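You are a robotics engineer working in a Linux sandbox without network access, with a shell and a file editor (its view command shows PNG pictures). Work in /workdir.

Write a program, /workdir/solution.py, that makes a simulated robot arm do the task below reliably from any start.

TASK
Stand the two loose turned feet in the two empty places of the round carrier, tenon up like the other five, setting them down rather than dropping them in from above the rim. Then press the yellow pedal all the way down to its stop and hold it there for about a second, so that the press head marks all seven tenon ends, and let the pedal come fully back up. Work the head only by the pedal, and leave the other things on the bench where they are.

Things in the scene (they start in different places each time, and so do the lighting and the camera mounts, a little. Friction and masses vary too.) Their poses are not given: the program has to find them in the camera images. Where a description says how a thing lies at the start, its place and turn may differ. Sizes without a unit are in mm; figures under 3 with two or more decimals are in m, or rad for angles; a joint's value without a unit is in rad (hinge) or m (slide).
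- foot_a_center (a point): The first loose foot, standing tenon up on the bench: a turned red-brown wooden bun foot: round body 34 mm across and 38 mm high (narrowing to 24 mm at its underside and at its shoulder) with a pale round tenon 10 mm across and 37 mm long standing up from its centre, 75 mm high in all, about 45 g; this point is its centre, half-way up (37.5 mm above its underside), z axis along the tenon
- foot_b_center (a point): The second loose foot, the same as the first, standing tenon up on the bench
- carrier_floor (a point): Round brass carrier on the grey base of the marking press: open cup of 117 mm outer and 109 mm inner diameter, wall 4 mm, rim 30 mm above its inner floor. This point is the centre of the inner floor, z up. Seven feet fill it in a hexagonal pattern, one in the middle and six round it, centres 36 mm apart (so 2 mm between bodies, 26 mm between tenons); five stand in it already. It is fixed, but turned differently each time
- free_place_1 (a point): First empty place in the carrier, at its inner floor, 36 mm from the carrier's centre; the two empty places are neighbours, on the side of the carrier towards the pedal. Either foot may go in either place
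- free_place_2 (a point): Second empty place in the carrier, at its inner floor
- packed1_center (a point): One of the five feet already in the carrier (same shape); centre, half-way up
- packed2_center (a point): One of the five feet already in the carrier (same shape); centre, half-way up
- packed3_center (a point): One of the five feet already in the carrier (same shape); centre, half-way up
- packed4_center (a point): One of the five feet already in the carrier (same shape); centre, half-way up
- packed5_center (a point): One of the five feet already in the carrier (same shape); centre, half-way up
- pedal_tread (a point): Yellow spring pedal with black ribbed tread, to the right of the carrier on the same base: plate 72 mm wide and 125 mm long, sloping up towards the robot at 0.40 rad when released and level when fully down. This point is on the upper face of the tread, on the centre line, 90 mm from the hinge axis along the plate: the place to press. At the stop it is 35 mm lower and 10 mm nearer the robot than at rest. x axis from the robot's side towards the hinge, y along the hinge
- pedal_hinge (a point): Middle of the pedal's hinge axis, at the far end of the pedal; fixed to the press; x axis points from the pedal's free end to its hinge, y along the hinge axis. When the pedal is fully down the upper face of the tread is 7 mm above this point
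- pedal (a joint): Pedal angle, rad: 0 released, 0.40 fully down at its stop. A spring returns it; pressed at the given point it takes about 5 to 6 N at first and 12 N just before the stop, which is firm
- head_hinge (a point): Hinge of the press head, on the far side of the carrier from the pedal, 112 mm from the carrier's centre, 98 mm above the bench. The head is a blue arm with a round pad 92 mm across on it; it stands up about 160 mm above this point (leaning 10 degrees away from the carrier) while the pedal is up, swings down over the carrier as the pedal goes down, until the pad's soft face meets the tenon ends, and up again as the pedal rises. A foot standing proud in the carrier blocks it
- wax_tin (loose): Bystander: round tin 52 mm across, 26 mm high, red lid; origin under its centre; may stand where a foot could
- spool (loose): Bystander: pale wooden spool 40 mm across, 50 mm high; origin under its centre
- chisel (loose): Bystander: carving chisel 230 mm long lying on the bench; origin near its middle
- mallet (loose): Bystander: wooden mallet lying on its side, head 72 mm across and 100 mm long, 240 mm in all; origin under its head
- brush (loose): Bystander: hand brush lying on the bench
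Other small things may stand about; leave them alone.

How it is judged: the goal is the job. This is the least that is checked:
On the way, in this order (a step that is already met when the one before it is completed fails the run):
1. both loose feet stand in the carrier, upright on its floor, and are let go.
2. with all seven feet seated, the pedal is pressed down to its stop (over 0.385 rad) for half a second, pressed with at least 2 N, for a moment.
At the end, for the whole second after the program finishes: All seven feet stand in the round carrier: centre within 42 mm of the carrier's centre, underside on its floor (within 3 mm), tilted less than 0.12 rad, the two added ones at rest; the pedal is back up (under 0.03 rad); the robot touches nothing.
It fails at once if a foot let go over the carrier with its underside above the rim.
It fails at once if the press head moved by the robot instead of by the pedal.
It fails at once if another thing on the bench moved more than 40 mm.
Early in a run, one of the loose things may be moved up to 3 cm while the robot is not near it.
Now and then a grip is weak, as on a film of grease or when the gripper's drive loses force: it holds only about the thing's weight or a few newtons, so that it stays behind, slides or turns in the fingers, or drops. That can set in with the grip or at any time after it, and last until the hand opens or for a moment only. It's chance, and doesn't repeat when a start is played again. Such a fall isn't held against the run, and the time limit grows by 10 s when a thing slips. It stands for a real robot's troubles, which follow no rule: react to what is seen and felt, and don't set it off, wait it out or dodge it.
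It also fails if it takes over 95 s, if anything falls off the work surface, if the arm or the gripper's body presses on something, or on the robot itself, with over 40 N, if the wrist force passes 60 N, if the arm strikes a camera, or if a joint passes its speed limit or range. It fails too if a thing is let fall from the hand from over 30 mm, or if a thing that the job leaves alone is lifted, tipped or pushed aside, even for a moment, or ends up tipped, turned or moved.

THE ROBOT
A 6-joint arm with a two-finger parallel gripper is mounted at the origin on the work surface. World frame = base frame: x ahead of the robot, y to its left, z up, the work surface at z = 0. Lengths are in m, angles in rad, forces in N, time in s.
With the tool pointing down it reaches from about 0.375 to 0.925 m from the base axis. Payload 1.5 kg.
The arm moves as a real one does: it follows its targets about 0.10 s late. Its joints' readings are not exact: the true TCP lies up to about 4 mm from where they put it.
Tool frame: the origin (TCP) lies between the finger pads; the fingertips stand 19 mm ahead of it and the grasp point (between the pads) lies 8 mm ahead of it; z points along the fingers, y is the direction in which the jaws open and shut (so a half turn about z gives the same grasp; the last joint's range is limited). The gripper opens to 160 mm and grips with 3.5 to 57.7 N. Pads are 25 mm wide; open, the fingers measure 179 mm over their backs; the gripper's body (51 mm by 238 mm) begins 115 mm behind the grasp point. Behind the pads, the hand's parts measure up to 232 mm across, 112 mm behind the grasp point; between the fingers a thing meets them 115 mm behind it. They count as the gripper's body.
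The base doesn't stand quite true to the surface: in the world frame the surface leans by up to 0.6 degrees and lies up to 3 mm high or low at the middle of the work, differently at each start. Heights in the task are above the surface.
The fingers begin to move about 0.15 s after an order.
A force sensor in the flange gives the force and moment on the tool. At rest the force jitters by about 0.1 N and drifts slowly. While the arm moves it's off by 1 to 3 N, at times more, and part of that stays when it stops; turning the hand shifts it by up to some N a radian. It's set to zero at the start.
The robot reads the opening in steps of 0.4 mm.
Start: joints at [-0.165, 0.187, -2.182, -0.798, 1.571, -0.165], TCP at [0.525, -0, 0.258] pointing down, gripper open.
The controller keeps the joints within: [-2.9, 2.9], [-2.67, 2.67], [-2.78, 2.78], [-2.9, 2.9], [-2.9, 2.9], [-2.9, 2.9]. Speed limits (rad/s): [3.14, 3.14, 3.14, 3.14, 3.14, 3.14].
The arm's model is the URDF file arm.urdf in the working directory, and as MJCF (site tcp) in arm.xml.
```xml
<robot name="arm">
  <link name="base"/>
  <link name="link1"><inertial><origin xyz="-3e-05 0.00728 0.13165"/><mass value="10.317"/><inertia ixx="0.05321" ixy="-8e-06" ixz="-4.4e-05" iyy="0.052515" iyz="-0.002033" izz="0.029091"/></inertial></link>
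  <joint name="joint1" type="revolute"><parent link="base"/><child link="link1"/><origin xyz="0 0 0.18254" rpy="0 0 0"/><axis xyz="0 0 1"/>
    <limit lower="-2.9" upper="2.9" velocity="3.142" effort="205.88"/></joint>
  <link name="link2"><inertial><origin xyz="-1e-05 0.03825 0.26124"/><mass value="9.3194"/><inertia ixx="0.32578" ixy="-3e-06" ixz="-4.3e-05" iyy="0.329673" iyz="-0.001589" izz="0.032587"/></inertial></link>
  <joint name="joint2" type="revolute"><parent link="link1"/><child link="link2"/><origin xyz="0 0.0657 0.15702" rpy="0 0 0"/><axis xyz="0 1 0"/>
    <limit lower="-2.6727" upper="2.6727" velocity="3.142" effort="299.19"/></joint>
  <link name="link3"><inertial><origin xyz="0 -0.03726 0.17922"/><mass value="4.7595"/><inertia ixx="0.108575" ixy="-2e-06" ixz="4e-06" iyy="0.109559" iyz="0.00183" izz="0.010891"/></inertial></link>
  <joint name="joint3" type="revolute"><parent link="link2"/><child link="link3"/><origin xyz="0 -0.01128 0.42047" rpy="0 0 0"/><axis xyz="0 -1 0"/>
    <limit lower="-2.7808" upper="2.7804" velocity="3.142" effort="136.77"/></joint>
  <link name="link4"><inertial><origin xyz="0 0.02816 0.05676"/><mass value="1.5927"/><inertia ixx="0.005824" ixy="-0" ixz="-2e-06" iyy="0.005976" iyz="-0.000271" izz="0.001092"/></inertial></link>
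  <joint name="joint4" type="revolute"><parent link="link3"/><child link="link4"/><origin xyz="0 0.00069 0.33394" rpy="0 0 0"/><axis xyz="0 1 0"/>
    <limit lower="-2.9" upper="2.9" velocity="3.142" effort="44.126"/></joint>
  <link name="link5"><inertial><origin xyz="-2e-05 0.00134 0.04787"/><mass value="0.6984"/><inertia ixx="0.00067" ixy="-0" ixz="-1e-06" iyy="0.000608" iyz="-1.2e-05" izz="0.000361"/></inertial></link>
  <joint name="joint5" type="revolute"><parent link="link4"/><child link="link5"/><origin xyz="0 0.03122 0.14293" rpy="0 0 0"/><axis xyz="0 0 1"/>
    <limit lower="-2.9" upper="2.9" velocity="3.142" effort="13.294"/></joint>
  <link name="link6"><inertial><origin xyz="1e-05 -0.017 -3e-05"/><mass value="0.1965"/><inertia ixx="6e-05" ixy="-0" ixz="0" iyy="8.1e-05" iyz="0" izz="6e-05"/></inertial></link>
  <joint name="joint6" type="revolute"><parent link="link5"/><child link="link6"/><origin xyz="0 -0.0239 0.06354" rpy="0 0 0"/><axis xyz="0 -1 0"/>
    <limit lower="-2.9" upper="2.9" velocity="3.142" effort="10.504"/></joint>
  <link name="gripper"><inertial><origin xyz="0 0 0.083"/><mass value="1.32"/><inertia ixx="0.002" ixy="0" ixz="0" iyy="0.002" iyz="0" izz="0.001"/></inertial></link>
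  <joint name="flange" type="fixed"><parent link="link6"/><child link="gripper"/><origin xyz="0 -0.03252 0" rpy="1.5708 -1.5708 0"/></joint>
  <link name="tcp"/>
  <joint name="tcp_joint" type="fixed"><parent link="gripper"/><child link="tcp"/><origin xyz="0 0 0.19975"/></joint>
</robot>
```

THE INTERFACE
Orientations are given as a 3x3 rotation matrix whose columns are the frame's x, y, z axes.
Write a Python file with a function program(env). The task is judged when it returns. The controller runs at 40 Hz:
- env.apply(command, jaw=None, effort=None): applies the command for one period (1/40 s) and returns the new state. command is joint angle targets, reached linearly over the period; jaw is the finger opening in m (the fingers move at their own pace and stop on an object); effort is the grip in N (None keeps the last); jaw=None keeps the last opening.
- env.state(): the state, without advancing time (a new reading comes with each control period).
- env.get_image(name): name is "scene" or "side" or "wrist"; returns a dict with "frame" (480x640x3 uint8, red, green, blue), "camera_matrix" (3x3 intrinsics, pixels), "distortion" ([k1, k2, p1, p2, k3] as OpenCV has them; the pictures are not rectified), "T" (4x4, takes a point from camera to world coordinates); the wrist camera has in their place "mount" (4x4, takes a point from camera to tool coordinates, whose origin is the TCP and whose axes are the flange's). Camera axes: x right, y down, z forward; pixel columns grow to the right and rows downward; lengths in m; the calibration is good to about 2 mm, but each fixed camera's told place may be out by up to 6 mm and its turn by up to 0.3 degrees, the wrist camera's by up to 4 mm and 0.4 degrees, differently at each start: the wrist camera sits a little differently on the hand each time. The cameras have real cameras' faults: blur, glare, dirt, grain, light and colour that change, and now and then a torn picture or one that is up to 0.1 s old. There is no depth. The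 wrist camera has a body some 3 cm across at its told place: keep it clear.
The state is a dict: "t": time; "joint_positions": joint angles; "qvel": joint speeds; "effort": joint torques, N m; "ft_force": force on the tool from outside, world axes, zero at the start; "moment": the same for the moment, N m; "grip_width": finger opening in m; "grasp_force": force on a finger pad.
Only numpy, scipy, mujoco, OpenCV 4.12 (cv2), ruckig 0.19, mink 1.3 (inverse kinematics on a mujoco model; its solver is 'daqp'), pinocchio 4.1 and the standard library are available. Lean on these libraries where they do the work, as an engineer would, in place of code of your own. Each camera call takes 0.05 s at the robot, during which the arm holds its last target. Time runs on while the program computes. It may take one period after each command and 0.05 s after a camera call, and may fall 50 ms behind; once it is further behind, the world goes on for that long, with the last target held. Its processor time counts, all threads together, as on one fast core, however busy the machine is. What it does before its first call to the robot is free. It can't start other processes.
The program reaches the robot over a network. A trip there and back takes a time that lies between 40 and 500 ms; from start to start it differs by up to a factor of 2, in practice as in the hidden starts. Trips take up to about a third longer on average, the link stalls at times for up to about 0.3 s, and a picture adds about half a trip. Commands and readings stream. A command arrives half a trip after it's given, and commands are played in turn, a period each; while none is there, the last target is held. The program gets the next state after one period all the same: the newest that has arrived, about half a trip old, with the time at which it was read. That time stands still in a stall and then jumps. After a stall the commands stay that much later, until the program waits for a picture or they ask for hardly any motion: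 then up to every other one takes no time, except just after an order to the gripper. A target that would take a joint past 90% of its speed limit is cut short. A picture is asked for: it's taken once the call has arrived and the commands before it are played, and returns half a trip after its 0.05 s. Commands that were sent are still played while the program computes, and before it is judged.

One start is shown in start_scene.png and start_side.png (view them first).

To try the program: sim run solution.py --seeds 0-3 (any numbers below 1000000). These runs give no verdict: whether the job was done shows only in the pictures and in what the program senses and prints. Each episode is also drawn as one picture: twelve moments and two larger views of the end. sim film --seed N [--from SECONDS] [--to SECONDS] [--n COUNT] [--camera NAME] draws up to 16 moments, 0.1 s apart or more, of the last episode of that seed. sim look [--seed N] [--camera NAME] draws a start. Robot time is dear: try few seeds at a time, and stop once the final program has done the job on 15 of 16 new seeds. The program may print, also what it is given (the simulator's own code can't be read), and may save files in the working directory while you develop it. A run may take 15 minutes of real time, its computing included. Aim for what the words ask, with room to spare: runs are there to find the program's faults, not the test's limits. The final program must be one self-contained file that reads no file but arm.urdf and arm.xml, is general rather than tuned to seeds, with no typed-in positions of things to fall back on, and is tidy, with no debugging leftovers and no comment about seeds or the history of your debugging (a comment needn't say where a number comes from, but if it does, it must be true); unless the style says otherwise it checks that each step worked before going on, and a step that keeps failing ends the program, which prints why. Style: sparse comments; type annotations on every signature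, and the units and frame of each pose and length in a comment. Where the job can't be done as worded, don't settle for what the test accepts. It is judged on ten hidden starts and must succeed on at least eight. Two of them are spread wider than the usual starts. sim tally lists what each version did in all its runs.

```bash
cd /workdir; ls -la; cat arm.xml; sim --help; nproc
```

View /workdir/start_scene.png

View /workdir/start_side.png

```text
total 724
drwxr-xr-x  3 agent agent   4096 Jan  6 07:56 .
drwxr-xr-x 23 root  root    4096 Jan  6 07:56 ..
-rw-r--r--  1 agent agent   3054 Jan  1  1970 arm.urdf
-rw-r--r--  1 agent agent   2090 Jan  1  1970 arm.xml
drwxr-xr-x  2 agent agent   4096 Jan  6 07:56 pics
-rw-r--r--  1 agent agent 363371 Jan  1  1970 start_scene.png
-rw-r--r--  1 agent agent 353344 Jan  1  1970 start_side.png
<mujoco model="arm">
  <compiler angle="radian" eulerseq="XYZ"/>
  <worldbody>
    <body name="link1" pos="0 0 0.18254" euler="0 0 0">
      <joint name="joint1" axis="0 0 1" range="-2.9 2.9" armature="4.97"/>
      <inertial pos="-3e-05 0.00728 0.13165" mass="10.317" fullinertia="0.05321 0.052515 0.029091 -8e-06 -4.4e-05 -0.002033"/>
      <body name="link2" pos="0 0.0657 0.15702" euler="0 0 0">
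        <joint name="joint2" axis="0 1 0" range="-2.6727 2.6727" armature="8.31"/>
        <inertial pos="-1e-05 0.03825 0.26124" mass="9.3194" fullinertia="0.32578 0.329673 0.032587 -3e-06 -4.3e-05 -0.001589"/>
        <body name="link3" pos="0 -0.01128 0.42047" euler="0 0 0">
          <joint name="joint3" axis="0 -1 0" range="-2.7808 2.7804" armature="2.73"/>
          <inertial pos="0 -0.03726 0.17922" mass="4.7595" fullinertia="0.108575 0.109559 0.010891 -2e-06 4e-06 0.00183"/>
          <body name="link4" pos="0 0.00069 0.33394" euler="0 0 0">
            <joint name="joint4" axis="0 1 0" range="-2.9 2.9" armature="0.348"/>
            <inertial pos="0 0.02816 0.05676" mass="1.5927" fullinertia="0.005824 0.005976 0.001092 -0 -2e-06 -0.000271"/>
            <body name="link5" pos="0 0.03122 0.14293" euler="0 0 0">
              <joint name="joint5" axis="0 0 1" range="-2.9 2.9" armature="0.0732"/>
              <inertial pos="-2e-05 0.00134 0.04787" mass="0.6984" fullinertia="0.00067 0.000608 0.000361 -0 -1e-06 -1.2e-05"/>
              <body name="link6" pos="0 -0.0239 0.06354" euler="0 0 0">
                <joint name="joint6" axis="0 -1 0" range="-2.9 2.9" armature="0.0437"/>
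                <inertial pos="1e-05 -0.017 -3e-05" mass="0.1965" fullinertia="6e-05 8.1e-05 6e-05 -0 0 0"/>
                <body name="gripper" pos="0 -0.03252 0" euler="1.5708 -1.5708 0">
                  <inertial pos="0 0 0.083" mass="1.32" diaginertia="0.002 0.002 0.001"/>
                  <site name="tcp" pos="0 0 0.19975"/>
                </body>
              </body>
            </body>
          </body>
        </body>
      </body>
    </body>
  </worldbody>
</mujoco>usage: sim [-h] {run,look,film,tally} ...

positional arguments:
  {run,look,film,tally}

options:
  -h, --help            show this help message and exit
4
```

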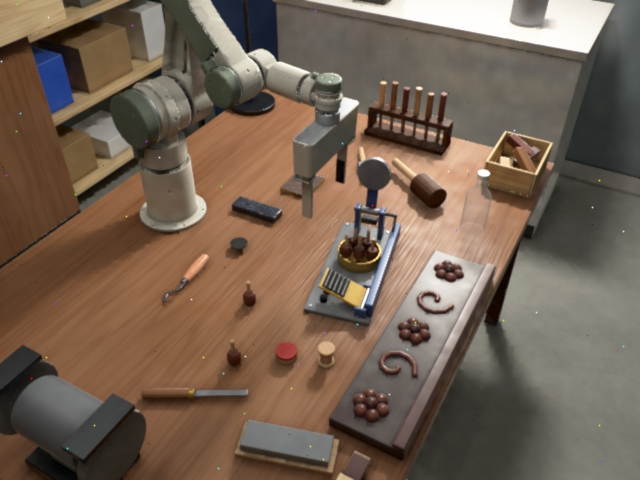

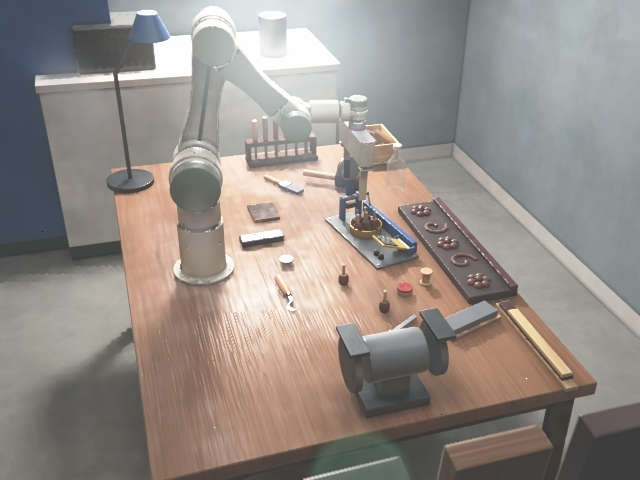

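```bash
cd /workdir; sim run --help; sim look --help; sim film --help; sim tally; ls pics; for s in 0 1 2 3; do sim look --seed $s; done; sim look --seed 0 --camera wrist; ls pics; python3 -c "import matplotlib" ; python3 --version
```

```text
usage: sim run [-h] [--seeds SEEDS] [--film] program

positional arguments:
  program

options:
  -h, --help     show this help message and exit
  --seeds SEEDS
  --film
usage: sim look [-h] [--seed SEED] [--camera CAMERA]

options:
  -h, --help       show this help message and exit
  --seed SEED
  --camera CAMERA
usage: sim film [-h] [--seed SEED] [--from START] [--to STOP] [--n N]
                [--camera CAMERA]

options:
  -h, --help       show this help message and exit
  --seed SEED
  --from START
  --to STOP
  --n N
  --camera CAMERA
no runs yet
picture: /workdir/pics/look_1.png
picture: /workdir/pics/look_2.png
picture: /workdir/pics/look_3.png
picture: /workdir/pics/look_4.png
picture: /workdir/pics/look_5.png
look_1.png
look_2.png
look_3.png
look_4.png
look_5.png
Python 3.13.15
Traceback (most recent call last):
  File "<string>", line 1, in <module>
    import matplotlib
ModuleNotFoundError: No module named 'matplotlib'
```

View /workdir/pics/look_2.png

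View /workdir/pics/look_3.png

View /workdir/pics/look_4.png

View /workdir/pics/look_5.png

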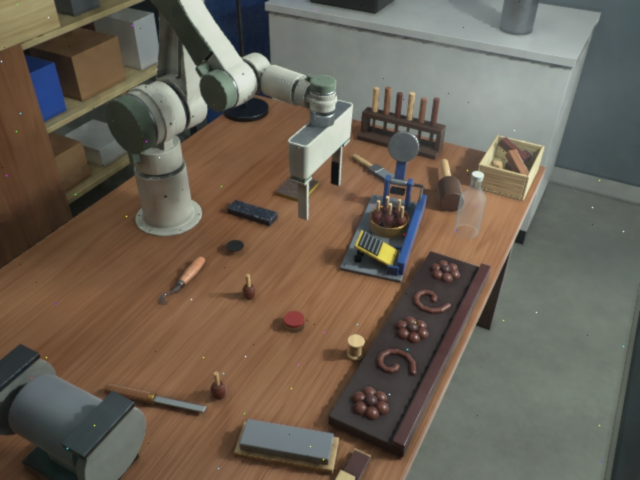

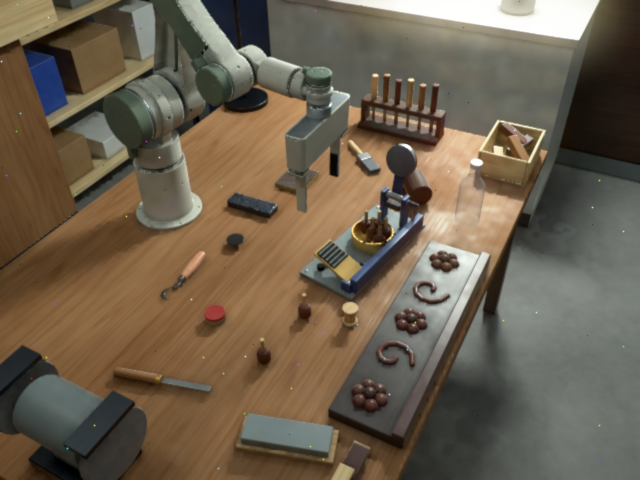

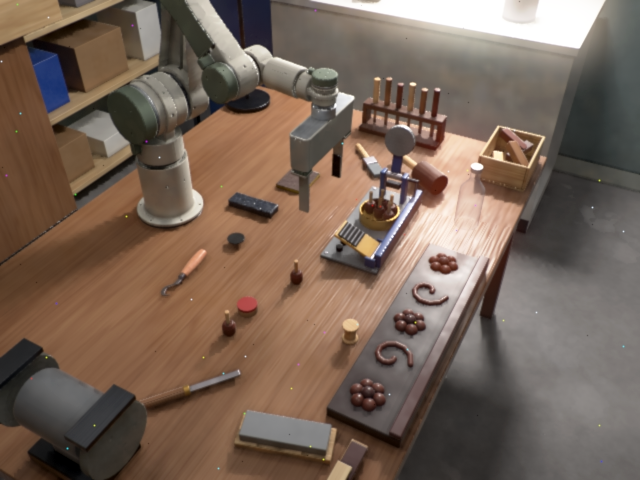

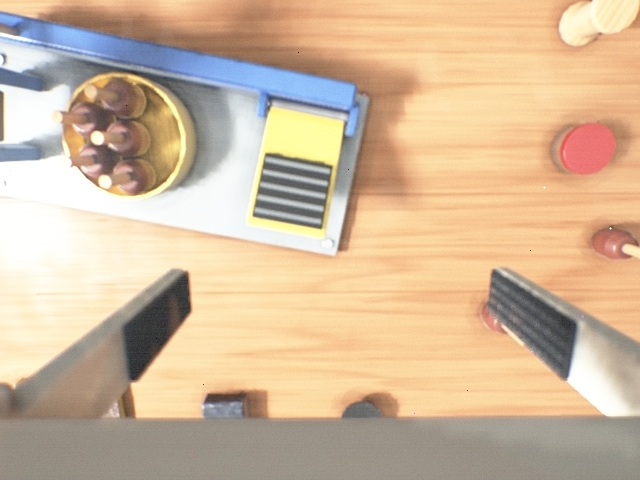

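```bash
cd /workdir; mkdir -p data; cat > probe.py <<'E'
import numpy as np, mujoco, pickle, time
def program(env):
    np.set_printoptions(precision=4,suppress=True)
    m=mujoco.MjModel.from_xml_path('arm.xml'); d=mujoco.MjData(m)
    s=env.state(); print(s)
    d.qpos[:]=s['joint_positions']; mujoco.mj_kinematics(m,d); print(d.site_xpos[0], d.site_xmat[0].reshape(3,3))
    for n in ['scene','side','wrist']:
        im=env.get_image(n); print(n,env.state()['t'],{k:v for k,v in im.items() if k!='frame'})
    q=np.array(s['joint_positions'])
    ts=[]
    for i in range(20): ts.append(env.apply(q,jaw=0.0)['t'])
    print(ts)
    for i in range(60):
        s=env.apply(q); 
        if i%3==0: print(round(s['t'],3),s['grip_width'],s['grasp_force'],s['ft_force'])
    import cv2
    cv2.imwrite('data/closed.png',env.get_image('wrist')['frame'][...,::-1])
E
sim run probe.py --seeds 0
```

```text
seed 0: ran (4.13 s)
  peaks (forces smoothed over 0.04 s; joint_speed as a share of its limit): {'wrist_N': 2.09, 'joint_speed': 0.02}
  printed:
    {'t': 0.0, 'joint_positions': array([-0.1652,  0.1924, -2.1895, -0.7918,  1.5709, -0.1652]), 'qvel': array([ 0.0013, -0.0017, -0.0012, -0.003 , -0.0027, -0.0001]), 'effort': array([ -0.3072, -31.8929,  19.4384,  -5.0988,  -0.0261,   0.0088]), 'ft_force': array([0., 0., 0.]), 'moment': array([-0.0001, -0.0009,  0.0006]), 'grasp_force': 0.0, 'grip_width': 0.159909}
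    [0.5191 0.001  0.25  ] [[ 0.9998  0.     -0.019 ]
     [ 0.0001 -1.      0.0033]
     [-0.019  -0.0033 -0.9998]]
    scene 0.15 {'camera_matrix': array([[613.2267,   0.    , 313.9133],
           [  0.    , 613.08  , 242.42  ],
           [  0.    ,   0.    ,   1.    ]]), 'distortion': array([0., 0., 0., 0., 0.]), 'T': array([[ 0.8787,  0.3061, -0.3664,  1.0996],
           [ 0.4774, -0.5587,  0.6782, -1.1103],
           [ 0.0029, -0.7709, -0.637 ,  1.1324],
           [ 0.    ,  0.    ,  0.    ,  1.    ]])}
    side 0.375 {'camera_matrix': array([[760.6,   0. , 347.9],
           [  0. , 760.6, 228.9],
           [  0. ,   0. ,   1. ]]), 'distortion': array([0.0874, 0.    , 0.    , 0.    , 0.    ]), 'T': array([[ 0.9473, -0.1544,  0.2807, -0.2358],
           [-0.3203, -0.4719,  0.8214, -2.1843],
           [ 0.0057, -0.868 , -0.4965,  1.4029],
           [ 0.    ,  0.    ,  0.    ,  1.    ]])}
    wrist 0.5833 {'camera_matrix': array([[390.76,   0.  , 317.52],
           [  0.  , 390.24, 240.43],
           [  0.  ,   0.  ,   1.  ]]), 'distortion': array([-0.0522,  0.0589,  0.0002,  0.0008, -0.0194]), 'mount': array([[ 0.001 , -0.9753, -0.2211,  0.0695],
           [ 1.    ,  0.001 , -0.0002, -0.0104],
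           [ 0.0005, -0.2211,  0.9753, -0.1789],
           [ 0.    ,  0.    ,  0.    ,  1.    ]])}
    [0.5917, 0.625, 0.6583, 0.675, 0.7083, 0.7167, 0.7167, 0.7667, 0.8, 0.825, 0.8417, 0.8667, 0.8917, 0.925, 0.9417, 0.975, 1.0, 1.0167, 1.0583, 1.075]
    1.1 0.11472500000000001 0.0 [-0.2254  0.0737 -0.6333]
    1.175 0.09954600000000001 0.0 [-0.2286 -0.3617 -0.7915]
    1.25 0.084367 0.0 [-0.2791  0.0526 -0.7915]
    1.325 0.06883500000000001 0.0 [-0.4042  0.015  -0.57  ]
    1.4 0.053656 0.0 [-0.2069  0.4369 -0.8354]
    1.475 0.038477000000000004 0.0 [-0.4555  0.17   -0.8048]
    1.55 0.023298 0.0 [-0.1783  0.1075 -0.6432]
    1.625 0.008119000000000001 0.0 [-0.3443  0.2208 -0.1886]
    1.708 0.001412 0.0 [-0.1423  0.4057 -0.4798]
    1.775 0.000353 0.0 [-0.1942  0.8266 -0.383 ]
    1.85 0.000353 0.0 [ 0.1331  0.9084 -0.8568]
    1.925 0.000353 0.0 [ 0.3133  0.4924 -0.9028]
    2.008 0.000353 0.0 [ 0.033   0.4668 -0.5866]
    2.083 0.000353 0.0 [-0.1374  0.0922 -0.5536]
    2.142 0.000353 0.0 [ 0.1793  0.584  -0.6349]
    2.225 0.000353 0.0 [-0.2534  0.7185 -0.6936]
    2.308 0.000353 0.0 [-0.1338  0.521  -0.9948]
    2.375 0.000353 0.0 [-0.1594  0.3133 -0.8474]
    2.45 0.000353 0.0 [-0.2222  0.6914 -0.9632]
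    2.533 0.000353 0.0 [-0.4882  0.4814 -0.6019]
seed 0 drawn, picture: /workdir/pics/film_1_0.png
1 run
```

View /workdir/data/closed.png

View /workdir/pics/film_1_0.png

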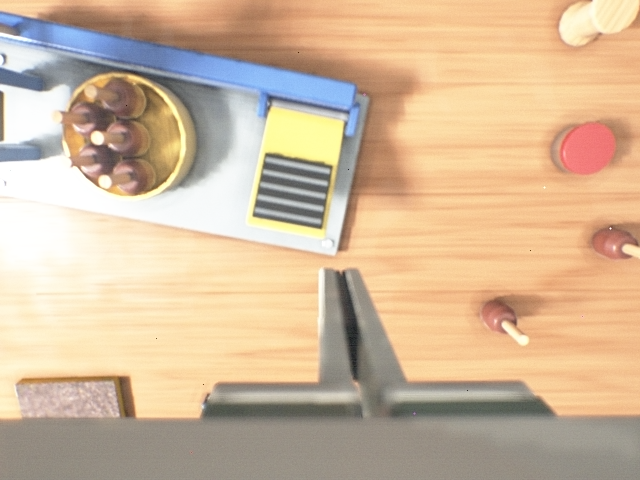

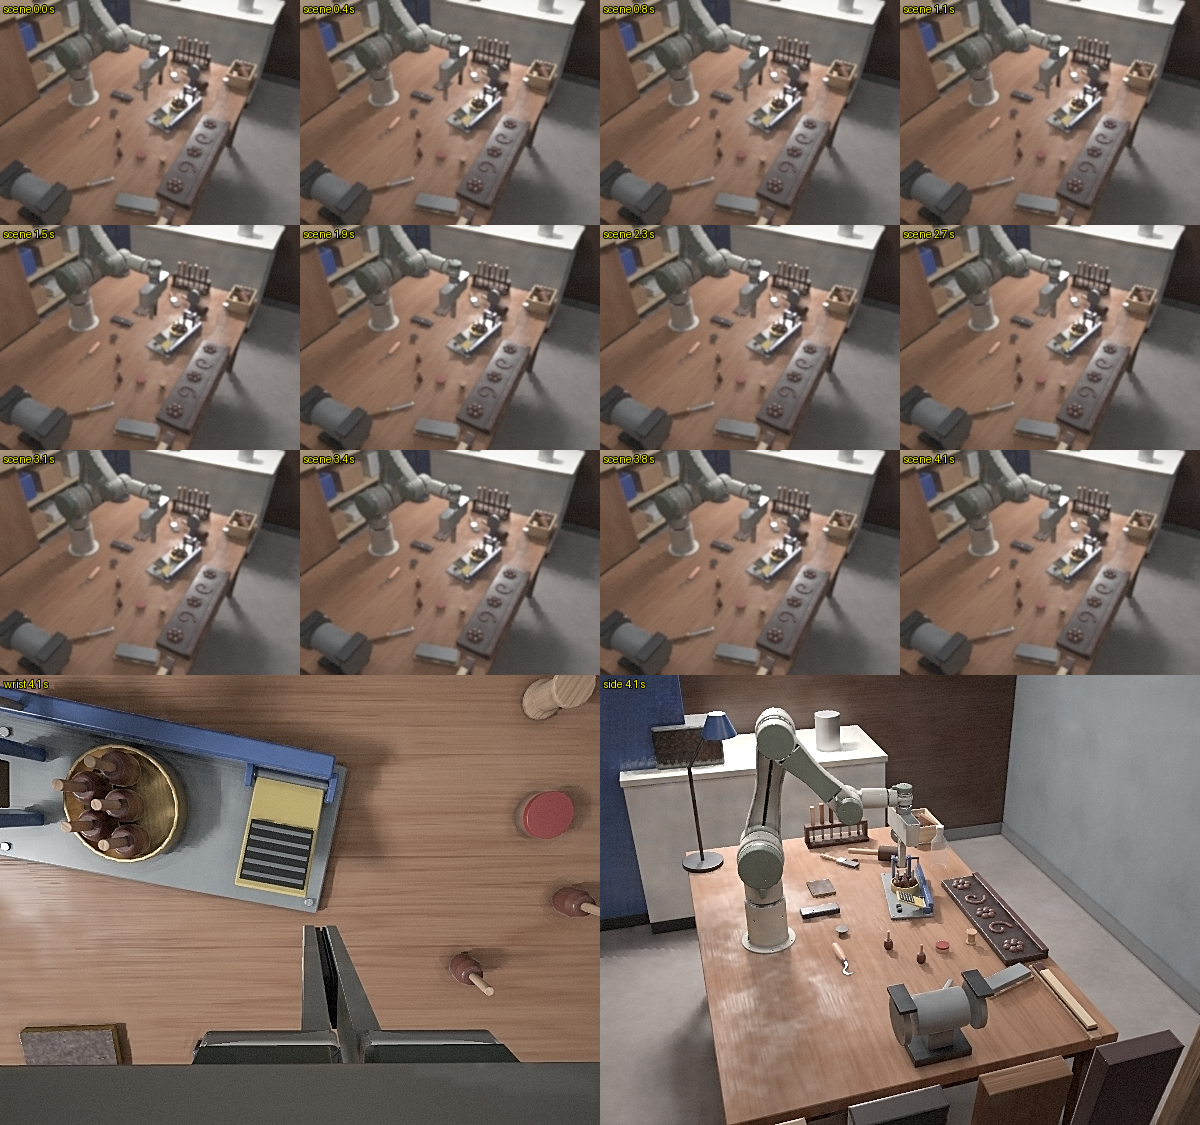

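```bash
cd /workdir; cat > survey.py <<'E'
import numpy as np, mujoco, pickle, time, mink, cv2
from ruckig import Ruckig, InputParameter, Trajectory
from scipy.spatial.transform import Rotation as Rot
DT=0.025
def down(yaw): return Rot.from_euler('z',yaw).as_matrix()@np.diag([1.,-1,-1])
class Arm:
    def __init__(s,env):
        s.env=env; s.m=mujoco.MjModel.from_xml_path('arm.xml'); s.d=mujoco.MjData(s.m); s.c=mink.Configuration(s.m)
        s.task=mink.FrameTask('tcp','site',1.0,1.0)
        s.s=env.state(); s.q=np.array(s.s['joint_positions']); s.log=[]; s.shots=[]
    def fk(s,q):
        s.d.qpos[:]=q; mujoco.mj_kinematics(s.m,s.d); T=np.eye(4); T[:3,3]=s.d.site_xpos[0]; T[:3,:3]=s.d.site_xmat[0].reshape(3,3); return T
    def ik(s,p,R):
        T=np.eye(4);T[:3,:3]=R;T[:3,3]=p
        s.c.update(s.q); s.task.set_target(mink.SE3.from_matrix(T))
        for i in range(3): s.c.integrate_inplace(mink.solve_ik(s.c,[s.task],1.0,'daqp',1e-9),1.0)
        return s.c.q.copy()
    def step(s,**k):
        s.s=s.env.apply(s.q,**k); s.log.append((s.q.copy(),s.s))
    def move(s,p,R,v=0.35):
        T=s.fk(s.q); dp=np.array(p)-T[:3,3]; rv=Rot.from_matrix(R@T[:3,:3].T).as_rotvec()
        L=max(np.linalg.norm(dp),np.linalg.norm(rv)*0.25,1e-5)
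        i=InputParameter(1); i.target_position=[L]; i.max_velocity=[v]; i.max_acceleration=[1.0]; i.max_jerk=[6.0]
        tr=Trajectory(1); Ruckig(1).calculate(i,tr)
        for t in np.arange(DT,tr.duration+DT,DT):
            u=tr.at_time(min(t,tr.duration))[0][0]/L
            s.q=s.ik(T[:3,3]+u*dp,Rot.from_rotvec(u*rv).as_matrix()@T[:3,:3]); s.step()
    def shot(s,n='wrist',wait=14):
        for i in range(wait): s.step()
        im=dict(s.env.get_image(n)); st=s.env.state(); im.update(name=n,tool=s.fk(st['joint_positions']),cmd=s.fk(s.q),state=st); s.shots.append(im); return im
def program(env):
    a=Arm(env)
    a.shot('scene',0); a.shot('side',0); a.shot('wrist',0)
    a.step(jaw=0.0)
    a.move([.53,.08,.30],down(0)); a.shot(wait=24)
    a.move([.50,-.28,.30],down(0)); a.shot(); a.shot('scene',0); a.shot('side',0)
    a.move([.50,-.28,.16],down(0)); a.shot()
    a.move([.58,.02,.18],down(0)); a.shot()
    a.move([.60,.10,.18],down(0)); a.shot()
    a.move([.62,.10,.18],down(-np.pi/2)); a.shot()
    a.move([.62,.05,.18],down(np.pi/2)); a.shot(); a.shot(wait=20)
    n='data/s_%d.pkl'%(int(a.shots[0]['frame'].sum())%100000)
    pickle.dump((a.shots,a.log),open(n,'wb')); print(n)
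E
sim run survey.py --seeds 0-3
```

```text
seed 0: ran (17.22 s)
  peaks (forces smoothed over 0.04 s; joint_speed as a share of its limit): {'wrist_N': 2.14, 'joint_speed': 0.46}
  printed:
    data/s_33421.pkl
seed 1: ran (16.67 s)
  peaks (forces smoothed over 0.04 s; joint_speed as a share of its limit): {'wrist_N': 2.23, 'joint_speed': 0.46}
  printed:
    data/s_64628.pkl
seed 2: ran (17.15 s)
  peaks (forces smoothed over 0.04 s; joint_speed as a share of its limit): {'wrist_N': 1.87, 'joint_speed': 0.46}
  printed:
    data/s_21288.pkl
seed 3: ran (16.8 s)
  peaks (forces smoothed over 0.04 s; joint_speed as a share of its limit): {'wrist_N': 1.81, 'joint_speed': 0.46}
  printed:
    data/s_10334.pkl
seed 0 drawn, picture: /workdir/pics/film_5_0.png
seed 1 drawn, picture: /workdir/pics/film_5_1.png
seed 2 drawn, picture: /workdir/pics/film_5_2.png
seed 3 drawn, picture: /workdir/pics/film_5_3.png
4 run
```

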